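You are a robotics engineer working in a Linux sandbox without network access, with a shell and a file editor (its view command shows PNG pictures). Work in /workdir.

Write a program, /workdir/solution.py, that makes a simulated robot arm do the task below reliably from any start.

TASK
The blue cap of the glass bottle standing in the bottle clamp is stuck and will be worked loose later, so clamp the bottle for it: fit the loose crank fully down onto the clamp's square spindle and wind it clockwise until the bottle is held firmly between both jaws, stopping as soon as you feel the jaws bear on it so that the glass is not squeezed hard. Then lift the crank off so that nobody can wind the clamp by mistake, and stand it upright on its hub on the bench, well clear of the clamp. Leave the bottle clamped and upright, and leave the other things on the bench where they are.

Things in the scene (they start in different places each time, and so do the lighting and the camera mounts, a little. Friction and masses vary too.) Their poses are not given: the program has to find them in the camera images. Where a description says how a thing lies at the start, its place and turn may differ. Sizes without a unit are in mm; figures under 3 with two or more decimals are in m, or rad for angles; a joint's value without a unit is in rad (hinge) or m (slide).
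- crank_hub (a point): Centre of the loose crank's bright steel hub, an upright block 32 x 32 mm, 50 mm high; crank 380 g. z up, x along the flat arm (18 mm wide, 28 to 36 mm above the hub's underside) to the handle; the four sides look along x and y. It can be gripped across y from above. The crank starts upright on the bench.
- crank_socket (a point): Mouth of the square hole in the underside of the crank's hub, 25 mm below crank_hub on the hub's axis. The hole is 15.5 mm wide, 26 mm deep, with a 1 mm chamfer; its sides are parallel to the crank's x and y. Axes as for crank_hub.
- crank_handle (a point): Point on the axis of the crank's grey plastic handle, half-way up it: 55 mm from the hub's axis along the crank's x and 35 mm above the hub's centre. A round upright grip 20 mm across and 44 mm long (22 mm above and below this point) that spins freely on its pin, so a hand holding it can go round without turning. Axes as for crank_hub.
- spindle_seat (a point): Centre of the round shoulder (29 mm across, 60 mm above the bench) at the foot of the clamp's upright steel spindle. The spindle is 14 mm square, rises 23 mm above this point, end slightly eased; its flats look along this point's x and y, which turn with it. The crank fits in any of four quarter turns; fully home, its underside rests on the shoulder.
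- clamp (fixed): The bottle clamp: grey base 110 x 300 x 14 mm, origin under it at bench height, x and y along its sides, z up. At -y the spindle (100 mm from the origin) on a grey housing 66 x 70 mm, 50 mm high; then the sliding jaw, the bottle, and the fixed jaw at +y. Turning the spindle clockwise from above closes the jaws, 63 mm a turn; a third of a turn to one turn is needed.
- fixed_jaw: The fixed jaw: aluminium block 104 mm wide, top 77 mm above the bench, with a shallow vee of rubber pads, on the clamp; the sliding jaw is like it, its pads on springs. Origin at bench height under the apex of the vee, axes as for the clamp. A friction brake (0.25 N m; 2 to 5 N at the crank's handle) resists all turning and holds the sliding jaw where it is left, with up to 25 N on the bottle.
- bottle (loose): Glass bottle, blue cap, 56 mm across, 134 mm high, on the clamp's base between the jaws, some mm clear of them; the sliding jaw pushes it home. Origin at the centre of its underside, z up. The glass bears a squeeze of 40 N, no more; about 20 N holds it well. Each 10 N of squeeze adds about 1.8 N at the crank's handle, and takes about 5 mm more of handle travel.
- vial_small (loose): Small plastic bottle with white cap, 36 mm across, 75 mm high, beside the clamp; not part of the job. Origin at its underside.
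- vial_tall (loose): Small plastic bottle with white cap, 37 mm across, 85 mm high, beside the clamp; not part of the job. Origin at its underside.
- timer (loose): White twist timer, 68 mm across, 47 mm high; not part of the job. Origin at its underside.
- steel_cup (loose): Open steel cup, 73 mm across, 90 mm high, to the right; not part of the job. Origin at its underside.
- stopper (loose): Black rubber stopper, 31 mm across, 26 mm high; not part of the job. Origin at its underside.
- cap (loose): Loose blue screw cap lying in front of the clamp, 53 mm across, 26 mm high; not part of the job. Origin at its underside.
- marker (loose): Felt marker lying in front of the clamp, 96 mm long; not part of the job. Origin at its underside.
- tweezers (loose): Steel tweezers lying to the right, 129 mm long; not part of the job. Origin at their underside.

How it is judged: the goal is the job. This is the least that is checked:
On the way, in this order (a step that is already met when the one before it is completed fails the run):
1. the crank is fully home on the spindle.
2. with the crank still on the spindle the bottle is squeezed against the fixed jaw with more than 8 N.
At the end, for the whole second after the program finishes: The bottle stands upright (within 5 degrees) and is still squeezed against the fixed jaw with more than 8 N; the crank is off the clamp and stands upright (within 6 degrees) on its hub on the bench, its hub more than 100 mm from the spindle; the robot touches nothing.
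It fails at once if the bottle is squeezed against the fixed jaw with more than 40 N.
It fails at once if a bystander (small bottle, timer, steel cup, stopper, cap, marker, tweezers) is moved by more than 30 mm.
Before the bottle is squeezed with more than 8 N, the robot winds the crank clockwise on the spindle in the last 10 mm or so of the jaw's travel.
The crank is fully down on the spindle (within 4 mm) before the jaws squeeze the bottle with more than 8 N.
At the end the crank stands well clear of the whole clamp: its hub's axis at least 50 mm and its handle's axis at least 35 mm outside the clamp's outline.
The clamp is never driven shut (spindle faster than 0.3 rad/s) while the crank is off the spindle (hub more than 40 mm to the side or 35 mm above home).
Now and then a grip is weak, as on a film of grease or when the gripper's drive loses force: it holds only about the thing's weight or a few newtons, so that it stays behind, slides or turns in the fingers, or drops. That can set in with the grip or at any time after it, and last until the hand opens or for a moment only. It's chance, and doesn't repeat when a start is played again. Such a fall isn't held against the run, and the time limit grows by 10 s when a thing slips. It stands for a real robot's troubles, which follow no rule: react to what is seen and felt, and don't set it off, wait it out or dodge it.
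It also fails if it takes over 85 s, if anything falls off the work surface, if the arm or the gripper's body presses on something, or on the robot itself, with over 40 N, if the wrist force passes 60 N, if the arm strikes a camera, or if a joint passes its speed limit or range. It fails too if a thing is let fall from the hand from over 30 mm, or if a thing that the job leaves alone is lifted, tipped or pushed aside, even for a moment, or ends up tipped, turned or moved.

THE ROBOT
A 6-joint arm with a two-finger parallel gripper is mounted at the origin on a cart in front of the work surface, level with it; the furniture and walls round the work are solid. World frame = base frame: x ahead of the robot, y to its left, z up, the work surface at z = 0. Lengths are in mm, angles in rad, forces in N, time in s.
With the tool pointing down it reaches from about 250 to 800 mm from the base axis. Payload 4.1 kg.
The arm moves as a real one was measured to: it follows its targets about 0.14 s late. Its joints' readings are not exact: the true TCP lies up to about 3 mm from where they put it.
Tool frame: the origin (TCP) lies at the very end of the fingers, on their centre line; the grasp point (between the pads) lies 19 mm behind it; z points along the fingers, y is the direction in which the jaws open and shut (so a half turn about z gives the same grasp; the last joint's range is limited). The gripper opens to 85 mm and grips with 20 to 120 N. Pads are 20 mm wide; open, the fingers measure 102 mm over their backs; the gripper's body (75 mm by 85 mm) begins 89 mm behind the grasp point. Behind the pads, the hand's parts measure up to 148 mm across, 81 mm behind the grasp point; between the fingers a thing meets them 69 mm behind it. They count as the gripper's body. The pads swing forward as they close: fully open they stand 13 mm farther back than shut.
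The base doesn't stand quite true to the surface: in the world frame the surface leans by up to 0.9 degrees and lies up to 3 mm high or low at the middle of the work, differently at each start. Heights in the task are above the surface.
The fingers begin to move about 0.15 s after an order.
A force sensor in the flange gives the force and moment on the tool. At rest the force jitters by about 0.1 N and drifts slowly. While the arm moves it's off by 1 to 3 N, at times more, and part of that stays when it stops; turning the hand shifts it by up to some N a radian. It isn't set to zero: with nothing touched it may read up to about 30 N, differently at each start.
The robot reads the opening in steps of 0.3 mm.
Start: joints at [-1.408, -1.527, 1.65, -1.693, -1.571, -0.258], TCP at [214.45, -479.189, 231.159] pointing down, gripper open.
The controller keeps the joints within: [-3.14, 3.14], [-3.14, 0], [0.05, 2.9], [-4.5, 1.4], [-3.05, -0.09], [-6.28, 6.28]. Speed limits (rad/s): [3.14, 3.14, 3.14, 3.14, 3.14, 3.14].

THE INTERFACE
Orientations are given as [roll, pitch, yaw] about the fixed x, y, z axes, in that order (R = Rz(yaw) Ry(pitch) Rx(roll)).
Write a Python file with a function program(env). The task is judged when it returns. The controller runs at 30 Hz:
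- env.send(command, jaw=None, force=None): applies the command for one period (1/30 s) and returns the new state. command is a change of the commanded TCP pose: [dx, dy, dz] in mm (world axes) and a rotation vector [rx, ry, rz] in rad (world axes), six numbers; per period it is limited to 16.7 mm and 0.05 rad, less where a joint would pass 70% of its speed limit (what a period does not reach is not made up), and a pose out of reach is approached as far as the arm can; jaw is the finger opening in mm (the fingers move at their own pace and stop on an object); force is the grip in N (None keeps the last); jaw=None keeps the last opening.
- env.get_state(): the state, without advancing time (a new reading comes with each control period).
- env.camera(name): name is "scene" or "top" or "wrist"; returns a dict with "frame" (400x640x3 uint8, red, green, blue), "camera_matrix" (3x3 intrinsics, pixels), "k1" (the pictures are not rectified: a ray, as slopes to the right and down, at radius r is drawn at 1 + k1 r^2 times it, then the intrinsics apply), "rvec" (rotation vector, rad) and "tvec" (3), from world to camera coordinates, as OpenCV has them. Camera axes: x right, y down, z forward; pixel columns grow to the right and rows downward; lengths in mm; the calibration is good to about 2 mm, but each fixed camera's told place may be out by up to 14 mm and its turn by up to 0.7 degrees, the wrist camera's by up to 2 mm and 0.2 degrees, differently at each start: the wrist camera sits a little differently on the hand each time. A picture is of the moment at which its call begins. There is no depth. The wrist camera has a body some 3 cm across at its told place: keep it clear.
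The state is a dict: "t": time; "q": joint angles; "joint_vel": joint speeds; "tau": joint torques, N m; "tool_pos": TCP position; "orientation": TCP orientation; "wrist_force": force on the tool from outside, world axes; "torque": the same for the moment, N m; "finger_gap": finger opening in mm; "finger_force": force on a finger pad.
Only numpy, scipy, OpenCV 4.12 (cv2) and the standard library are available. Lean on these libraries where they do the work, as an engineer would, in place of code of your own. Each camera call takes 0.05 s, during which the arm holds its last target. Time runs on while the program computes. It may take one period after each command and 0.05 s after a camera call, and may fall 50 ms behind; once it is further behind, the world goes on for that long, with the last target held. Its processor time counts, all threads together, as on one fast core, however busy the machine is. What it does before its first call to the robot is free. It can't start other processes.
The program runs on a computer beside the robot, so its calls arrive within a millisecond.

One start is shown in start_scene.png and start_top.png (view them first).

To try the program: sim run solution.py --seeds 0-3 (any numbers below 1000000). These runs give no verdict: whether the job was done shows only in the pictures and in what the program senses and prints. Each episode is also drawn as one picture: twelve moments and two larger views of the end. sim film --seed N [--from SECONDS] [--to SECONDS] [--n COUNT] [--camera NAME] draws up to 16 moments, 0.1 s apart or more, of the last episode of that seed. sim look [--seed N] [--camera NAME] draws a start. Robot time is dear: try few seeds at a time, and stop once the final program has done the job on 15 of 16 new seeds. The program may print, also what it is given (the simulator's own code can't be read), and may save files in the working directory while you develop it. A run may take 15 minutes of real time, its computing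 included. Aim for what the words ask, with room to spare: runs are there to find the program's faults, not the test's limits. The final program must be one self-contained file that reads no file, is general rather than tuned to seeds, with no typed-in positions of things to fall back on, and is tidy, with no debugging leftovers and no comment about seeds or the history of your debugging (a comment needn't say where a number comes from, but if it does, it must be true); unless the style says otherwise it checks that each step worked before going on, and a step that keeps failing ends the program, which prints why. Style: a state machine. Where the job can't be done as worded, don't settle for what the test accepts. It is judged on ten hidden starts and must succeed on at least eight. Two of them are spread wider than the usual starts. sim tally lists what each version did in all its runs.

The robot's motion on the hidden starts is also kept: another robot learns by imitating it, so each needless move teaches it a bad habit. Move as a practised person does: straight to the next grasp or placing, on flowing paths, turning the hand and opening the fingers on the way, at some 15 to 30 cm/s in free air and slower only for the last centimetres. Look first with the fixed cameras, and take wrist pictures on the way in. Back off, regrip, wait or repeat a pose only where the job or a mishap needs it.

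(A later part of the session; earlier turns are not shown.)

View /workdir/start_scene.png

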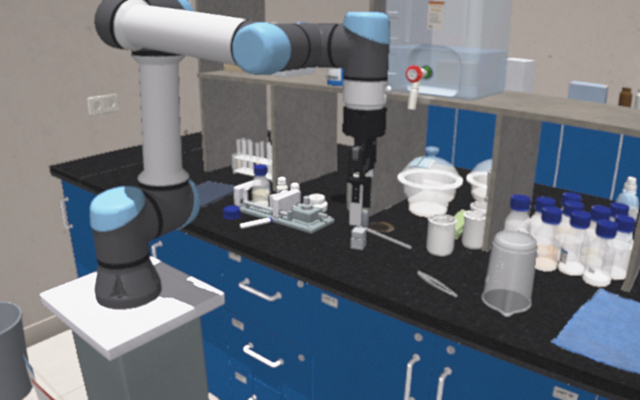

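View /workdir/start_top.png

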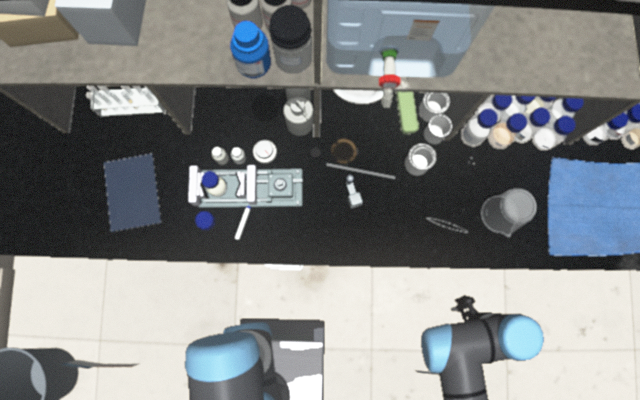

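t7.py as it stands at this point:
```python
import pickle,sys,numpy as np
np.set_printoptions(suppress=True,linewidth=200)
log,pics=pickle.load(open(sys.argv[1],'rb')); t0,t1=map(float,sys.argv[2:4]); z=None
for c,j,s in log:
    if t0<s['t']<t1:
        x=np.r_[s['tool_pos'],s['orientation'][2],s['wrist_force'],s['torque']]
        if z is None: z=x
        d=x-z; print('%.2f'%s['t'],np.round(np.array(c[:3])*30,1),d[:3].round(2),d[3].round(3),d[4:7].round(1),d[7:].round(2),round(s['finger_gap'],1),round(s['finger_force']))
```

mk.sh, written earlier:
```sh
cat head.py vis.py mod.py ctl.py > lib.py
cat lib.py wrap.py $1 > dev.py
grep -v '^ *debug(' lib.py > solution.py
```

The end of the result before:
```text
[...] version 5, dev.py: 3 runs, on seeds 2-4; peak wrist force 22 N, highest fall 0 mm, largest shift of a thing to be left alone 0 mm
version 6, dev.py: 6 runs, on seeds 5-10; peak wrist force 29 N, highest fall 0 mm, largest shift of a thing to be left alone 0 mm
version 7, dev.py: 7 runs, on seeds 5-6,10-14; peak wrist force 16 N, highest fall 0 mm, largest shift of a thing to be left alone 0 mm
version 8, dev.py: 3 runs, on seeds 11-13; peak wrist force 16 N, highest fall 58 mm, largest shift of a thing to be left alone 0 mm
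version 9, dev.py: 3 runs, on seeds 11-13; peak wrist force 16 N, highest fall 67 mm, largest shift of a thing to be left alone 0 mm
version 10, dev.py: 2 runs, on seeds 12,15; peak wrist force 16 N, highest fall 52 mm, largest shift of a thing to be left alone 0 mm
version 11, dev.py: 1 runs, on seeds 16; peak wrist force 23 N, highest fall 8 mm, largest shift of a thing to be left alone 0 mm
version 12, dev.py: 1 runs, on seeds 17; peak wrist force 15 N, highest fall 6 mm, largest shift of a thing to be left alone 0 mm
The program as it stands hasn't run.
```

```bash
cd /workdir && sed -n 308,470p ctl.py; cat t11.py t10.py; cat mk.sh
```

```bash
cd /workdir && python3 pl.py d/run23_4043.pkl a.png; python3 - <<'E'
import pickle,numpy as np
log,pics=pickle.load(open('d/run23_4043.pkl','rb'))
for n,st,c in pics: print(n,round(st['t'],2),np.round(st['tool_pos']),np.round(st['orientation'],2),round(st['finger_gap']))
E
```

View /workdir/a.png

```text
            raise Failure("no bare place seen on the bench to stand the crank")
        cost = np.linalg.norm(xy - near, axis=-1) + 5 * np.maximum(25 - spare, 0)
        return np.r_[xy[allowed][cost[allowed].argmin()], self.bench_z]

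    def put_away(self):
        """The crank stands upright on the bench, well clear of the clamp."""
        hub, handle = outside_base(self.clamp, self.crank([[0, 0, 0], [HANDLE_RADIUS, 0, 0]])[:, :2])
        return self.crank.tilt < 0.06 and hub > 70 and handle > 50

    # ------------------------------------------------------------ moves shared by the states

    def open_hand(self, opening=OPENING):
        arm = self.arm
        arm.jaw, deadline = opening, arm.t + 1.5
        while arm.gap < opening - 8:
            if arm.t > deadline:
                raise Failure("the fingers do not open")
            arm.drive(np.zeros(3))

    def shut_hand(self, goal, angles, width):
        """Shut the fingers while settling on the goal; True if they hold something of that width firmly."""
        arm = self.arm
        arm.jaw, arm.width, deadline = 0.0, width, arm.t + 0.7
        while arm.t < deadline:
            arm.drive(closing_speed(goal - arm.p, 40, 550), *closing_speed(angles - arm.angles, 0.5, 3))
            if arm.weak_periods == 0:
                arm.drive(np.zeros(3))
                arm.faltered = False
                return not arm.empty and arm.gap < width
        return False

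    def fly(self, goal, angles, within=2.0):
        """Free flight to a goal; False if the hand bumps into something."""
        arm = self.arm
        while np.linalg.norm(goal - arm.p) + 100 * np.linalg.norm(angles - arm.angles) > within:
            arm.steer(goal, angles)
            if arm.bumped():
                arm.stop()
                return False
        return True

    def touch_down(self, goal, angles):
        """Lower the held crank slowly until the bench bears it, or a little below the goal if it slides in the grip."""
        arm = self.arm
        arm.tare()
        while arm.felt()[2] < 4 and arm.p[2] > goal[2] - 7 and not arm.empty:
            speed = 14 + 14 * ramp(arm.p[2] - goal[2], 4, 8)
            arm.drive([*closing_speed(goal[:2] - arm.p[:2], 30, 550), -speed], *closing_speed(angles - arm.angles, 1, 3))
        arm.stop()

    def slacken(self):
        """Turn the crank back to the middle of its play on the spindle, which leaves the spindle where it is."""
        arm = self.arm
        goal = arm.measured_yaw + SOCKET_PLAY + 0.01
        while abs(goal - arm.yaw) > 0.02:
            arm.drive([*arm.yielding(), 0], closing_speed(np.array([goal - arm.yaw]), 0.6, 3.5)[0])
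        self.home[:2] = arm.p[:2]

    # ------------------------------------------------------------ states

    def look(self):
        """Find the clamp and the crank roughly with the top camera."""
        top = View(self.env.camera("top"))
        self.clamp = spot_clamp(top)
        if self.clamp is None:
            return self.mishap("the clamp is not seen", self.look)
        best = (0.7, None)
        for found in spot_crank(top, self.clamp, STANDING):
            best = max(best, found, key=lambda f: f[0])
            if best[0] > 0.92:
                break
        if best[1] is None:
            return self.mishap("the crank is not seen", self.look)
        self.crank = best[1]
        self.mount = View(self.env.camera("wrist")).to_camera * self.arm.tool
        return self.approach

    def approach(self):
        """Bring the open fingers round the standing crank's hub, correcting from wrist pictures on the way."""
        arm = self.arm
        arm.jaw, self.held = OPENING, None
        yaw = arm.nearest_yaw(self.crank.yaw, arm.yaw if self.clamped else 1.0, np.pi)
        due, misses, close_look = arm.t, 0, False
        while True:
            yaw += wrap(self.crank.yaw - yaw, np.pi)
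            goal, angles = self.crank.p + (GRIP_HEIGHT - 2) * UP, np.array([yaw, 0.0])
            off = np.linalg.norm(goal[:2] - arm.p[:2]) + 60 * np.linalg.norm(angles - arm.angles)
            if close_look and off < 2 and arm.p[2] - goal[2] < 3:
                return self.grip
            lift = (LOOK_HEIGHT - GRIP_HEIGHT) * (ramp(off, 4, 12) if close_look else 1) + min(0.7 * off, 135)
            low = arm.p[2] < goal[2] + 65 and off > 12
            arm.steer(goal + lift * UP, angles, across=0.0 if low else 1.0)
            if arm.bumped():
                arm.stop()
                return self.mishap("the hand bumped into something", self.search)
            self.do_chore()
            if arm.t < due - 0.25 * (off < 45 and not misses) or off > 230 or close_look:
                continue
            view, tool, hidden = self.picture()
            guess = self.crank if self.crank_seen else slide(view, crank_edges, self.crank, 40, hidden)
            close_look = self.see_crank(view, hidden, guess, 0.6) and off < 45
            self.queue_surroundings(view, hidden + crank_bodies(self.crank))
            due, misses = arm.t + 0.4, misses + (off < 45)
            if misses > 3 and not close_look:
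                return self.mishap("the crank is not where it was thought to be", self.search)

    def grip(self):
        """Shut the fingers on the hub."""
        arm = self.arm
        yaw = arm.yaw + wrap(self.crank.yaw - arm.yaw, np.pi)
        goal = np.r_[self.crank.p[:2], arm.p[2]]
        if not self.shut_hand(goal, np.array([yaw, 0.0]), HUB_WIDTH):
            return self.mishap("no firm grip on the hub", self.let_go)
        self.held = Pose(goal, hand_attitude(yaw, 0)).inv() * Pose.upright(self.crank.p, self.crank.yaw)
        self.held_seen = False
        self.bare[np.linalg.norm(BenchMap.XY - self.crank.p[:2], axis=-1) < 25] += 3
        return self.set_down if self.clamped else self.carry

    def carry(self):
        """Carry the crank to just above the spindle, square with it and with enough wrist travel left to wind."""
        arm = self.arm
        swing = wrap(np.arctan2(*self.clamp.p[1::-1]) - np.arctan2(*arm.p[1::-1]))
        limit_yaw = arm.measured_yaw + arm.state["q"][5] + swing - WRIST_LIMIT
        start, due, blind_looks, aimed = arm.p, arm.t + 0.25, 0, False
        while True:
            least_yaw = max(limit_yaw + (self.turn_seen() or 2 * np.pi - 0.3) + 0.7, LEAST_VIEWING_YAW)
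            squared = self.votes.max() > 0.7
            yaw = max(arm.yaw, least_yaw + np.pi / 4 * squared)
            yaw += wrap(spindle_yaw(self.votes) - yaw, np.pi / 2) if squared else 0.0
            home, angles = self.tool_place(self.clamp.p, yaw)
            viewpoints = home - VIEWPOINTS @ hand_attitude(yaw, 0).T
            goal = home if squared else min(viewpoints, key=lambda p: np.linalg.norm(p - start))
            off = np.linalg.norm(home[:2] - arm.p[:2])
            mouth_z = arm.p[2] - home[2] + self.clamp.p[2]
            height = max(self.safe_height(0.4 * off), self.bench_z + CARRY_HEIGHT)
            needed = max(self.safe_height(off), self.bench_z + CARRY_HEIGHT - 10)
            arm.steer(goal + (height - self.clamp.p[2]) * UP, angles, across=ramp(mouth_z - needed, -40, -3))
            self.do_chore()
            if arm.empty:
                return self.mishap("the crank slipped out of the fingers", self.search)
            if arm.weak_periods > 3:
                return self.mishap("the grip is weak", self.set_down)
            if arm.p[2] > start[2] + 15 and arm.bumped():
                arm.stop()
                return self.mishap("the crank bumped into something", self.set_down)
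            if self.chores or arm.weak_periods or arm.t < due:
                continue
            to_go = max(off, 80 * abs(yaw - arm.yaw))
            if aimed and not arm.faltered and to_go < 0.8 and off < 0.4 and abs(mouth_z - height) < 3:
                self.home = home
                return self.fit_crank
            x, y, _ = arm.tool.inv()(self.clamp.p)
            spindle_in_view = self.votes.max() < 1.3 and -40 < x < 125 and abs(y) < 190 and off > 45
            if arm.faltered or not self.held_seen or spindle_in_view or (squared and not aimed and to_go < 8):
                view, tool, hidden = self.picture()
                sits_well = self.see_held(view, tool, hidden)
                if not sits_well or self.held.p[2] > GRIP_HEIGHT + 10 or abs(self.upright_pitch(self.held)) > 0.1:
                    return self.mishap("the crank has slipped in the fingers", self.set_down)
                self.queue_surroundings(view, hidden + crank_bodies(tool * self.held))
                aimed, blind_looks = to_go < 8, blind_looks + (not squared)
                due = arm.t + (0 if aimed else 0.25)
                if blind_looks > 12:
                    return self.mishap("the spindle is not seen", self.set_down)
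import pickle,sys,numpy as np,cv2
ims=[]
for f in sys.argv[1:]:
    log,_=pickle.load(open(f,'rb')); S=[l[2] for l in log]
    yaw=np.unwrap([s['orientation'][2] for s in S]); T=np.array([s['torque'][2] for s in S]); P=np.array([s['tool_pos'] for s in S]); F=np.array([s['wrist_force'] for s in S]); w=np.array([l[0][5] for l in log])
    on=(P[:,2]<92)&(P[:,2]>75)&(np.abs(np.gradient(P[:,2]))<.1)&(w<0); i=np.flatnonzero(on); y0=yaw[i[0]]; ye=yaw[i].min()
    wind=on&(yaw<y0-.35)&(yaw>ye+.3); free=(np.arange(len(T))<i[0])&(P[:,2]>112)
    A=np.c_[np.ones(len(T)),np.cos(yaw),np.sin(yaw),on]
    m=wind|free; c=np.linalg.lstsq(A[m],T[m],rcond=None)[0]; r=T-A@c
    cf=np.linalg.lstsq(A[free,:3],F[free],rcond=None)[0]
    print(f,c.round(3),r[wind].std().round(4),r[free].std().round(4),cf[1:].T.round(1).tolist())
    im=np.full((300,900,3),255,np.uint8); X=lambda y:int((3-y)*130); Y=lambda t:int(220-t*800)
    for k in range(-6,4): cv2.line(im,(X(k),0),(X(k),400),(220,)*3); cv2.putText(im,str(k),(X(k),295),0,.4,(0,0,0))
    for t in np.arange(-.1,.3,.05): cv2.line(im,(0,Y(t)),(900,Y(t)),(220,)*3); cv2.putText(im,'%.2f'%t,(0,Y(t)),0,.4,(0,0,0))
    for y,t,o in zip(yaw,r,on): cv2.circle(im,(X(y),Y(t)),1,(0,0,255) if o else (255,0,0),-1)
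    cv2.putText(im,f,(300,20),0,.6,(0,0,0)); ims.append(im)
ims+=[ims[0]*0]*(len(ims)%2)
cv2.imwrite('a.png',np.vstack([np.hstack(ims[i:i+2]) for i in range(0,len(ims),2)]))
import pickle,sys,numpy as np,cv2
ims=[]
for f in sys.argv[1:]:
    log,_=pickle.load(open(f,'rb')); S=[l[2] for l in log]
    yaw=np.unwrap([s['orientation'][2] for s in S]); T=np.array([s['torque'][2] for s in S]); P=np.array([s['tool_pos'] for s in S]); on=(P[:,2]<92)&(P[:,2]>75)
    im=np.full((400,900,3),255,np.uint8); X=lambda y:int((3-y)*100); Y=lambda t:int(200-t*140)
    for k in range(-6,4): cv2.line(im,(X(k),0),(X(k),400),(220,)*3); cv2.putText(im,str(k),(X(k),395),0,.4,(0,0,0))
    for t in np.arange(-1.4,1.5,.2): cv2.line(im,(0,Y(t)),(900,Y(t)),(220,)*3); cv2.putText(im,'%.1f'%t,(0,Y(t)),0,.4,(0,0,0))
    for y,t,o in zip(yaw,T,on): cv2.circle(im,(X(y),Y(t)),1,(0,0,255) if o else (255,0,0),-1)
    cv2.putText(im,f,(600,20),0,.6,(0,0,0)); ims.append(im)
ims+=[ims[0]*0]*(len(ims)%2)
cv2.imwrite('a.png',np.vstack([np.hstack(ims[i:i+2]) for i in range(0,len(ims),2)]))
cat head.py vis.py mod.py ctl.py > lib.py
cat lib.py wrap.py $1 > dev.py
grep -v '^ *debug(' lib.py > solution.py
```

```text
top 0.0 [ 214. -479.  231.] [-3.14  0.   -1.15] 85
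wrist 0.12 [ 214. -479.  231.] [-3.14  0.   -1.15] 85
wrist 1.23 [ 399. -370.  228.] [3.14 0.   0.02] 52
wrist 1.65 [ 482. -324.  217.] [ 3.14 -0.    0.56] 52
wrist 1.9 [ 524. -302.  183.] [3.14 0.   0.84] 52
wrist 3.42 [ 575. -273.   36.] [-3.14 -0.    1.02] 28
wrist 5.73 [ 509. -241.  170.] [-3.14  0.    1.02] 52
wrist 14.82 [445. -52. 170.] [ 3.14  0.03 -1.73] 52
wrist 22.28 [ 430. -219.  167.] [3.14 0.   1.58] 52
wrist 24.49 [ 430. -161.  228.] [-3.14  0.   -2.37] 52
wrist 24.91 [ 431. -159.  226.] [ 3.14  0.   -1.84] 52
wrist 25.32 [ 430. -158.  218.] [-3.14 -0.   -1.3 ] 52
wrist 25.74 [ 430. -159.  198.] [-3.14  0.   -0.77] 52
wrist 26.16 [ 429. -159.  177.] [ 3.14  0.   -0.24] 52
wrist 26.57 [ 429. -160.  156.] [3.14 0.   0.29] 52
wrist 26.93 [ 429. -161.  138.] [3.14 0.   0.73] 52
wrist 29.68 [ 427. -218.  169.] [3.14 0.   1.52] 52
wrist 29.98 [ 427. -220.  170.] [-3.14  0.    1.52] 52
wrist 30.27 [ 428. -209.  162.] [3.14 0.   1.53] 52
wrist 31.75 [ 431. -154.   36.] [-3.14 -0.    1.54] 28
wrist 32.77 [511.  13. 115.] [-3.14 -0.    1.26] 28
wrist 36.75 [517.  26.  82.] [ 3.14 -0.    0.41] 28
wrist 39.0 [506. -56. 108.] [-3.14  0.    0.28] 28
wrist 40.62 [ 447. -111.  168.] [ 3.14 -0.    0.28] 52
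wrist 51.84 [445. -94. 170.] [ 3.14  0.03 -1.73] 52
```

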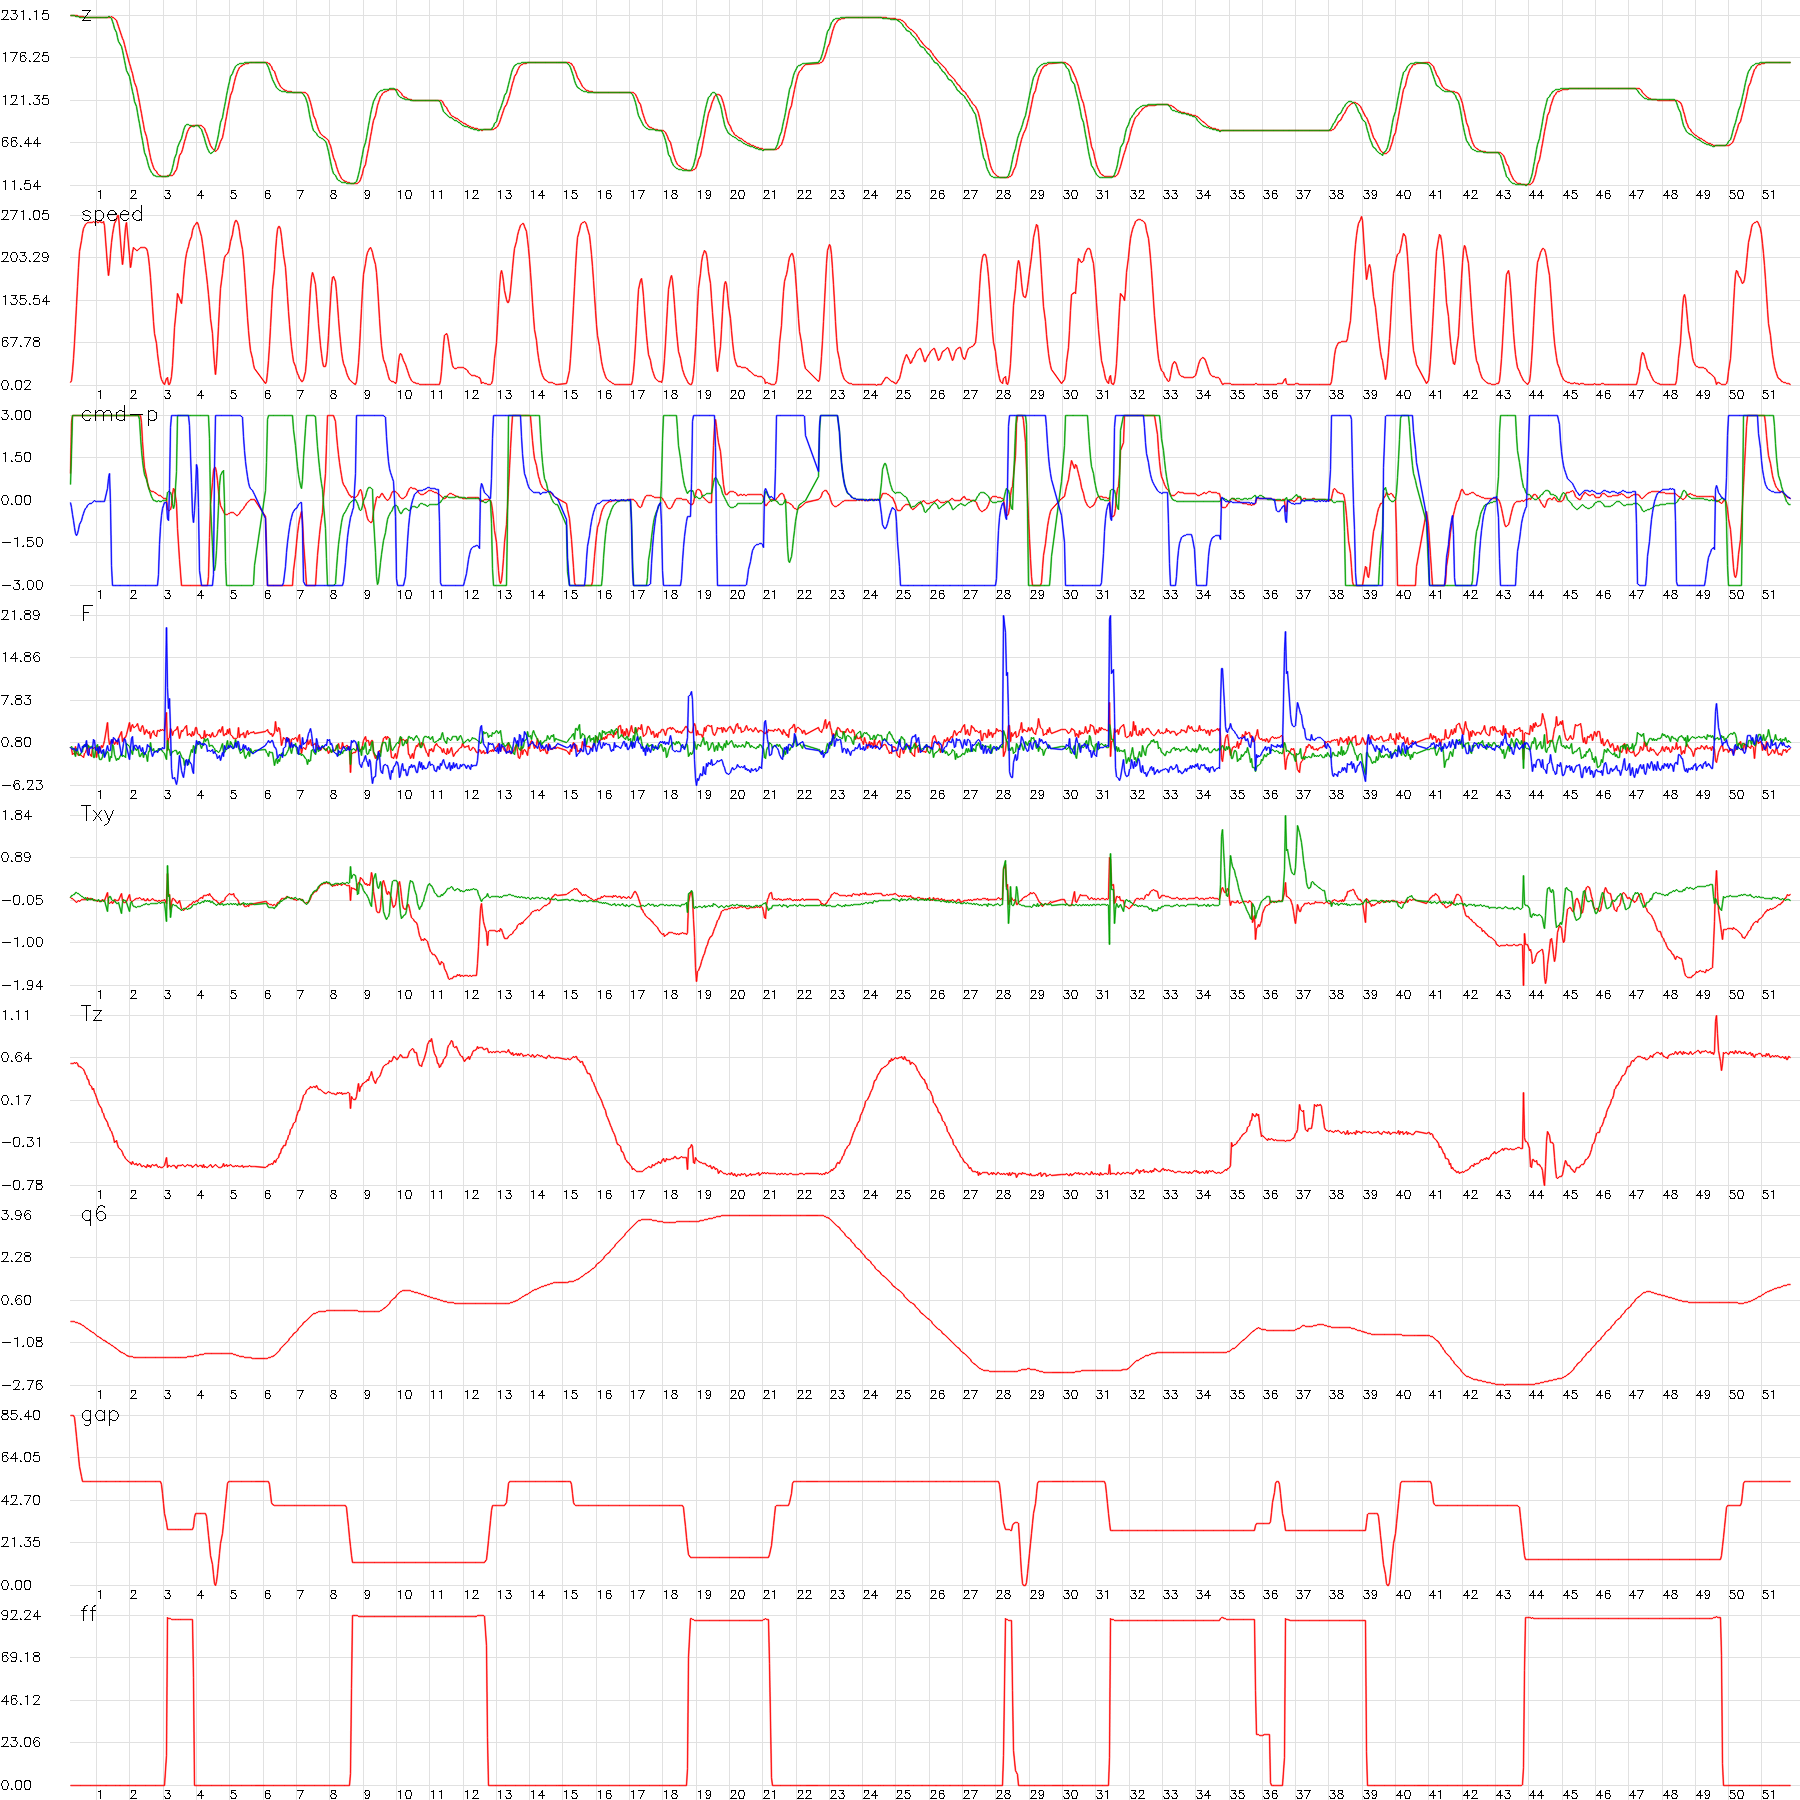

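```bash
cd /workdir && python3 t7.py d/run23_4043.pkl 34.7 38.1
```

```text
34.72 [  0.   0. -12.] [0. 0. 0.] 0.0 [0. 0. 0.] [0. 0. 0.] 27.6 89
34.75 [  0.   0. -12.] [ 0.14 -0.05 -0.23] -0.0 [-1.3  0.3 10.5] [ 0.08  0.44 -0.01] 27.6 90
34.78 [-3.3  0.4 42.3] [ 0.37 -0.09 -0.3 ] 0.0 [-4.8  0.7 16.5] [0.2  1.51 0.01] 27.6 91
34.82 [-0.5  0.2  0. ] [ 0.4 -0.1 -0.3] 0.0 [-5.5  0.9 16.5] [0.25 1.66 0.  ] 27.6 91
34.85 [-1.3  0.3  0. ] [ 0.35 -0.07 -0.23] -0.001 [-2.6  0.2 10.4] [0.14 0.83 0.03] 27.6 90
34.88 [-0.9  0.3  0. ] [ 0.3  -0.05 -0.18] -0.003 [-1.7  0.1  6.9] [0.13 0.38 0.04] 27.6 90
34.92 [-0.2  0.1  0. ] [ 0.25 -0.03 -0.16] -0.008 [-1.2  0.8  6.1] [0.15 0.2  0.03] 27.6 90
34.95 [-0.1  0.1  0. ] [ 0.2  -0.   -0.16] -0.018 [-1.1  0.2  5.8] [0.21 0.17 0.04] 27.6 90
34.98 [-0.  0.  0.] [ 0.15  0.02 -0.16] -0.032 [-2.1  0.7  6.5] [0.19 0.27 0.05] 27.6 90
35.02 [-0.1  0.1  0. ] [ 0.08  0.01 -0.16] -0.05 [-3.5  0.6  6.5] [-0.02  0.61  0.06] 27.6 90
35.05 [-0.5  0.3  0. ] [-0.02 -0.03 -0.17] -0.074 [-4.4  0.1  7.4] [-0.15  1.09  0.08] 27.6 90
35.08 [-0.9  0.3  0. ] [-0.09 -0.05 -0.16] -0.103 [-3.9 -1.2  6.8] [-0.07  0.95  0.33] 27.6 90
35.12 [-1.  0.  0.] [-0.09 -0.04 -0.15] -0.134 [-3.2 -1.3  6.4] [-0.08  0.83  0.3 ] 27.6 90
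35.15 [-0.8 -0.1  0. ] [-0.09 -0.03 -0.15] -0.168 [-2.9  0.1  6.1] [-0.09  0.76  0.32] 27.6 90
35.18 [-0.7  0.1  0. ] [-0.1  -0.02 -0.15] -0.204 [-3.2  0.1  5.7] [-0.09  0.65  0.32] 27.6 90
35.22 [-0.7  0.2  0. ] [-0.1  -0.03 -0.15] -0.241 [-3.1 -0.2  5.6] [-0.1   0.56  0.33] 27.6 90
35.25 [-0.7  0.2  0. ] [-0.11 -0.03 -0.14] -0.278 [-2.1 -1.7  5.2] [-0.06  0.48  0.36] 27.6 90
35.28 [-0.5  0.1  0. ] [-0.11 -0.02 -0.14] -0.316 [-3.4 -1.7  5. ] [-0.1   0.37  0.37] 27.6 90
35.32 [-0.6 -0.1  0. ] [-0.12 -0.01 -0.14] -0.353 [-2.5 -1.3  5. ] [-0.11  0.29  0.38] 27.6 90
35.35 [-0.7 -0.   0. ] [-0.12 -0.01 -0.14] -0.392 [-2.6 -1.4  5.1] [-0.09  0.21  0.4 ] 27.6 90
35.38 [-0.5  0.   0. ] [-0.13 -0.01 -0.14] -0.43 [-1.8 -0.6  4.9] [-0.09  0.15  0.41] 27.6 90
35.42 [-0.4  0.1  0. ] [-0.13 -0.01 -0.14] -0.468 [-1.1 -0.9  5. ] [-0.07  0.07  0.43] 27.6 90
35.45 [-0.3  0.1  0. ] [-0.13 -0.01 -0.14] -0.506 [-1.5 -0.5  5.2] [-0.07  0.    0.45] 27.6 90
35.48 [-0.3  0.1  0. ] [-0.13 -0.   -0.13] -0.544 [-0.5 -0.1  4.6] [-0.08 -0.04  0.45] 27.6 90
35.52 [-0.3  0.2  0. ] [-0.14 -0.   -0.13] -0.583 [-1.1 -0.2  4.6] [-0.08 -0.11  0.46] 27.6 90
35.55 [-0.3  0.2  0. ] [-0.13  0.01 -0.14] -0.621 [-0.8  0.6  4.9] [-0.09 -0.17  0.5 ] 27.6 90
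35.58 [-0.2  0.3  0. ] [-0.13  0.02 -0.14] -0.659 [-0.7 -0.1  4.2] [-0.09 -0.21  0.52] 27.6 90
35.62 [-0.2  0.4  0. ] [-0.13  0.02 -0.13] -0.698 [-0.7 -0.8  3.6] [-0.06 -0.25  0.53] 27.6 90
35.65 [-0.2  0.2  0. ] [-0.13  0.03 -0.12] -0.736 [-1.4 -2.   3.5] [-0.06 -0.31  0.58] 27.6 90
35.68 [-0.2  0.2  0. ] [-0.12  0.04 -0.12] -0.774 [-1.1 -1.2  4.3] [-0.09 -0.33  0.58] 27.6 90
35.72 [-0.2  0.2  0. ] [-0.14 -0.02 -0.12] -0.813 [-2.2 -2.7  5.3] [-0.53  0.02  0.66] 27.6 90
35.75 [-0.2  0.2  0. ] [-0.18 -0.05 -0.12] -0.851 [-2.1 -2.8  4.3] [-0.38 -0.08  0.63] 27.6 90
35.78 [-0.3  0.   0. ] [-0.22 -0.06 -0.15] -0.889 [-1.3 -3.3 -0.4] [-0.93 -0.31  0.63] 29.7 51
35.82 [ 3.1 -4.9  2.3] [-0.29 -0.12 -0.25] -0.928 [-0.9 -2.7  2.3] [-0.67 -0.22  0.66] 30.7 27
35.85 [0. 0. 0.] [-0.28 -0.14 -0.24] -0.957 [-0.2 -2.4  1.9] [-0.65 -0.13  0.64] 30.7 27
35.88 [0. 0. 0.] [-0.27 -0.18 -0.23] -0.967 [-1.4 -2.4  2.1] [-0.57 -0.13  0.66] 30.7 27
35.92 [0. 0. 0.] [-0.27 -0.23 -0.22] -0.958 [-1.7 -2.2  2. ] [-0.62 -0.04  0.57] 30.7 27
35.95 [ 0. -0.  0.] [-0.27 -0.24 -0.21] -0.94 [-1.7 -2.1  2.2] [-0.57  0.03  0.47] 30.7 27
35.98 [0. 0. 0.] [-0.28 -0.24 -0.21] -0.924 [-1.6 -1.5  2.5] [-0.49  0.05  0.41] 30.7 27
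36.02 [0. 0. 0.] [-0.28 -0.21 -0.21] -0.909 [-2.  -1.5  2.8] [-0.34  0.09  0.42] 30.7 27
36.05 [0. 0. 0.] [-0.28 -0.17 -0.2 ] -0.897 [-1.9 -0.6  3.3] [-0.23  0.12  0.39] 30.7 27
36.08 [0. 0. 0.] [-0.28 -0.13 -0.21] -0.886 [-2.2 -0.9  3.5] [-0.19  0.14  0.38] 30.7 27
36.12 [0. 0. 0.] [-0.29 -0.11 -0.2 ] -0.876 [-1.7 -0.9  2.9] [-0.16  0.17  0.37] 30.7 27
36.15 [0. 0. 0.] [-0.29 -0.1  -0.21] -0.869 [-1.8 -0.4  3.4] [-0.17  0.17  0.36] 30.7 27
36.18 [0. 0. 0.] [-0.29 -0.09 -0.2 ] -0.864 [-2.3 -0.5  3.5] [-0.14  0.16  0.38] 30.7 27
36.22 [0. 0. 0.] [-0.29 -0.09 -0.19] -0.86 [-2.1 -0.4  3.5] [-0.15  0.17  0.37] 30.7 27
36.25 [0. 0. 0.] [-0.3  -0.09 -0.21] -0.858 [-1.6  0.3  2.5] [-0.06  0.04  0.37] 32.0 1
36.28 [0. 0. 0.] [-0.27 -0.07 -0.2 ] -0.856 [-1.5  0.1  3.9] [-0.07  0.05  0.39] 36.6 0
36.32 [0. 0. 0.] [-0.24 -0.07 -0.17] -0.855 [-1.3  0.3  3.7] [-0.07  0.06  0.37] 41.5 0
36.35 [0. 0. 0.] [-0.23 -0.07 -0.17] -0.855 [-1.6 -0.   3.6] [-0.09  0.07  0.36] 46.7 0
36.38 [ 0.   0.  -6.3] [-0.23 -0.06 -0.16] -0.854 [-1.6 -0.1  3.5] [-0.08  0.06  0.37] 51.1 0
36.42 [ 0.   0.  -4.8] [-0.22 -0.07 -0.17] -0.854 [-1.6  0.2  3.5] [-0.07  0.05  0.36] 51.9 0
36.45 [ 0.   0.  -3.7] [-0.22 -0.07 -0.23] -0.854 [-1.5 -0.   3.9] [-0.08  0.07  0.37] 52.1 0
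36.48 [ 0.   0.  -2.8] [-0.22 -0.07 -0.32] -0.854 [-1.6 -0.1  3.6] [-0.05  0.06  0.36] 52.1 0
36.52 [ 0.   0.  -2.2] [-0.21 -0.07 -0.42] -0.854 [-1.5 -0.4  3.7] [-0.05  0.06  0.36] 50.6 0
36.55 [ 0.   0.  -1.7] [-0.22 -0.07 -0.53] -0.854 [-1.3 -0.2  3.4] [-0.06  0.06  0.36] 45.9 0
36.58 [ 0.   0.  -1.3] [-0.23 -0.07 -0.63] -0.854 [-1.1 -0.4  3.8] [-0.04  0.06  0.36] 41.0 0
36.62 [ 0.  0. -1.] [-0.23 -0.06 -0.72] -0.854 [-1.4 -0.5  3.5] [-0.05  0.07  0.36] 36.1 0
36.65 [ 0.   0.  -0.7] [-0.23 -0.05 -0.78] -0.854 [-4.8  1.4 19.2] [0.12 0.78 0.37] 31.2 15
36.68 [ 0.   0.  -0.6] [ 0.19 -0.13 -0.28] -0.854 [-6.8  1.  22.6] [0.34 1.98 0.35] 27.6 90
36.72 [0. 0. 0.] [ 0.17 -0.16 -0.18] -0.854 [-5.2 -0.  15.6] [0.04 1.2  0.36] 27.6 90
36.75 [11.8 -2.7 24.2] [ 0.17 -0.16 -0.18] -0.854 [-4.6  0.1 15.9] [0.05 1.21 0.36] 27.6 90
36.83 [-0.8  0.3  0. ] [ 0.14 -0.16 -0.08] -0.854 [-3.6 -0.2  8.9] [-0.04  0.81  0.36] 27.6 89
36.87 [-0.5  0.2  0. ] [ 0.14 -0.16 -0.07] -0.854 [-3.3 -0.5  7.6] [-0.1   0.73  0.37] 27.6 89
36.90 [-0.3  0.1  0. ] [ 0.14 -0.18 -0.05] -0.857 [-3.4 -0.6  7. ] [-0.17  0.68  0.38] 27.6 89
36.93 [-0.3  0.1  0. ] [ 0.14 -0.21 -0.05] -0.862 [-3.3 -0.7  6.9] [-0.3   0.67  0.39] 27.6 89
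36.97 [-0.3  0.1  0. ] [ 0.14 -0.25 -0.04] -0.872 [-3.8 -1.3  6.8] [-0.45  0.67  0.41] 27.6 89
37.00 [-0.3  0.   0. ] [ 0.1  -0.3  -0.04] -0.885 [-4.8 -1.7  7. ] [-0.57  0.81  0.44] 27.6 89
37.03 [-0.6 -0.1  0. ] [ 0.04 -0.31 -0.05] -0.904 [-5.6 -0.4  9.3] [-0.36  1.27  0.45] 27.6 89
37.07 [-1.   0.1  0. ] [-0.05 -0.25 -0.05] -0.928 [-6.8 -0.6 10.9] [-0.14  1.76  0.49] 27.6 89
37.10 [-1.4  0.2  0. ] [-0.12 -0.23 -0.04] -0.956 [-7.2 -0.3  9.7] [-0.28  1.6   0.77] 27.6 90
37.13 [-1.7  0.3  0. ] [-0.15 -0.22 -0.05] -0.988 [-5.8  0.4  9. ] [-0.3   1.48  0.71] 27.6 89
37.17 [-2.4 -3.4  3.8] [-0.15 -0.22 -0.04] -1.022 [-5.4 -1.2  8.8] [-0.21  1.38  0.7 ] 27.6 89
37.20 [0. 0. 0.] [-0.17 -0.21 -0.03] -1.049 [-5.3 -1.3  7.4] [-0.19  1.2   0.69] 27.6 89
37.23 [0. 0. 0.] [-0.2  -0.21 -0.03] -1.056 [-4.7 -1.   6.6] [-0.16  0.97  0.69] 27.6 89
37.27 [-0.7  0.   0. ] [-0.21 -0.22 -0.01] -1.047 [-4.1 -1.3  6.5] [-0.12  0.83  0.55] 27.6 89
37.30 [-0.5  0.   0. ] [-0.23 -0.23 -0.02] -1.032 [-3.8 -0.9  5.3] [-0.12  0.7   0.48] 27.6 89
37.33 [-0.4  0.   0. ] [-0.23 -0.24 -0.02] -1.02 [-2.9 -1.1  4.8] [-0.12  0.48  0.48] 27.6 89
37.37 [-0.2  0.   0. ] [-0.22 -0.24 -0.02] -1.015 [-3.1 -1.   4.8] [-0.11  0.39  0.47] 27.6 89
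37.40 [-0.1  0.   0. ] [-0.22 -0.24 -0.02] -1.016 [-2.7 -0.8  4.8] [-0.1   0.36  0.49] 27.6 89
37.43 [-0.1  0.   0. ] [-0.23 -0.25 -0.02] -1.02 [-2.9 -1.   4.6] [-0.13  0.38  0.5 ] 27.6 89
37.47 [-0.1  0.   0. ] [-0.25 -0.24 -0.02] -1.027 [-3.4 -1.2  5.5] [-0.11  0.49  0.5 ] 27.6 89
37.50 [-0.1  0.   0. ] [-0.27 -0.24 -0.02] -1.035 [-3.  -0.5  4.7] [-0.11  0.5   0.56] 27.6 89
37.53 [-0.2  0.   0. ] [-0.27 -0.24 -0.02] -1.045 [-3.5 -0.4  4.8] [-0.11  0.49  0.65] 27.6 89
37.57 [-0.2  0.1  0. ] [-0.28 -0.23 -0.01] -1.055 [-3.5 -0.9  4.6] [-0.11  0.43  0.77] 27.6 89
37.60 [-0.3  0.1  0. ] [-0.28 -0.23 -0.01] -1.066 [-3.5 -0.8  4.9] [-0.08  0.43  0.75] 27.6 89
37.63 [-0.2  0.1  0. ] [-0.27 -0.23 -0.01] -1.077 [-3.3 -0.9  4.9] [-0.08  0.41  0.74] 27.6 89
37.67 [-0.2  0.   0. ] [-0.28 -0.22 -0.01] -1.085 [-3.6 -0.7  5.1] [-0.09  0.39  0.76] 27.6 89
37.70 [-0.2  0.   0. ] [-0.29 -0.22 -0.02] -1.092 [-3.4 -0.9  5.1] [-0.1   0.37  0.76] 27.6 89
37.73 [-0.2  0.   0. ] [-0.28 -0.21 -0.01] -1.096 [-3.1 -0.6  5. ] [-0.09  0.35  0.76] 27.6 89
37.77 [-0.1  0.   0. ] [-0.29 -0.21 -0.02] -1.096 [-3.1 -0.7  4.9] [-0.09  0.33  0.74] 27.6 89
37.80 [-0.  0.  0.] [-0.29 -0.21 -0.02] -1.093 [-3.2 -1.2  4.8] [-0.1   0.32  0.65] 27.6 89
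37.83 [-0.  0.  0.] [-0.3  -0.22 -0.02] -1.085 [-2.9 -1.   4.6] [-0.11  0.31  0.59] 27.6 89
37.87 [0. 0. 0.] [-0.3  -0.22 -0.02] -1.073 [-2.9 -1.   4.4] [-0.12  0.3   0.51] 27.6 89
37.90 [0. 0. 0.] [-0.29 -0.22 -0.01] -1.059 [-2.2 -0.6  3.5] [-0.1   0.17  0.48] 27.6 89
37.93 [0. 0. 0.] [-0.26 -0.21 -0.01] -1.044 [-2.3 -1.   3.2] [-0.07  0.07  0.47] 27.6 89
37.97 [0. 0. 0.] [-0.25 -0.21 -0.02] -1.031 [-2.1 -0.3  4.1] [-0.09  0.06  0.47] 27.6 89
38.00 [0. 0. 0.] [-0.25 -0.22 -0.01] -1.018 [-2.2 -0.6  3.7] [-0.12  0.08  0.47] 27.6 89
38.03 [ 0.   0.  33.3] [-0.25 -0.22 -0.01] -1.008 [-2.4 -1.1  3.2] [-0.11  0.06  0.47] 27.6 89
38.07 [ 0.   0.  66.7] [-0.33 -0.2   0.05] -1.0 [-2.  -1.   0.4] [-0.12 -0.05  0.46] 27.6 89
```

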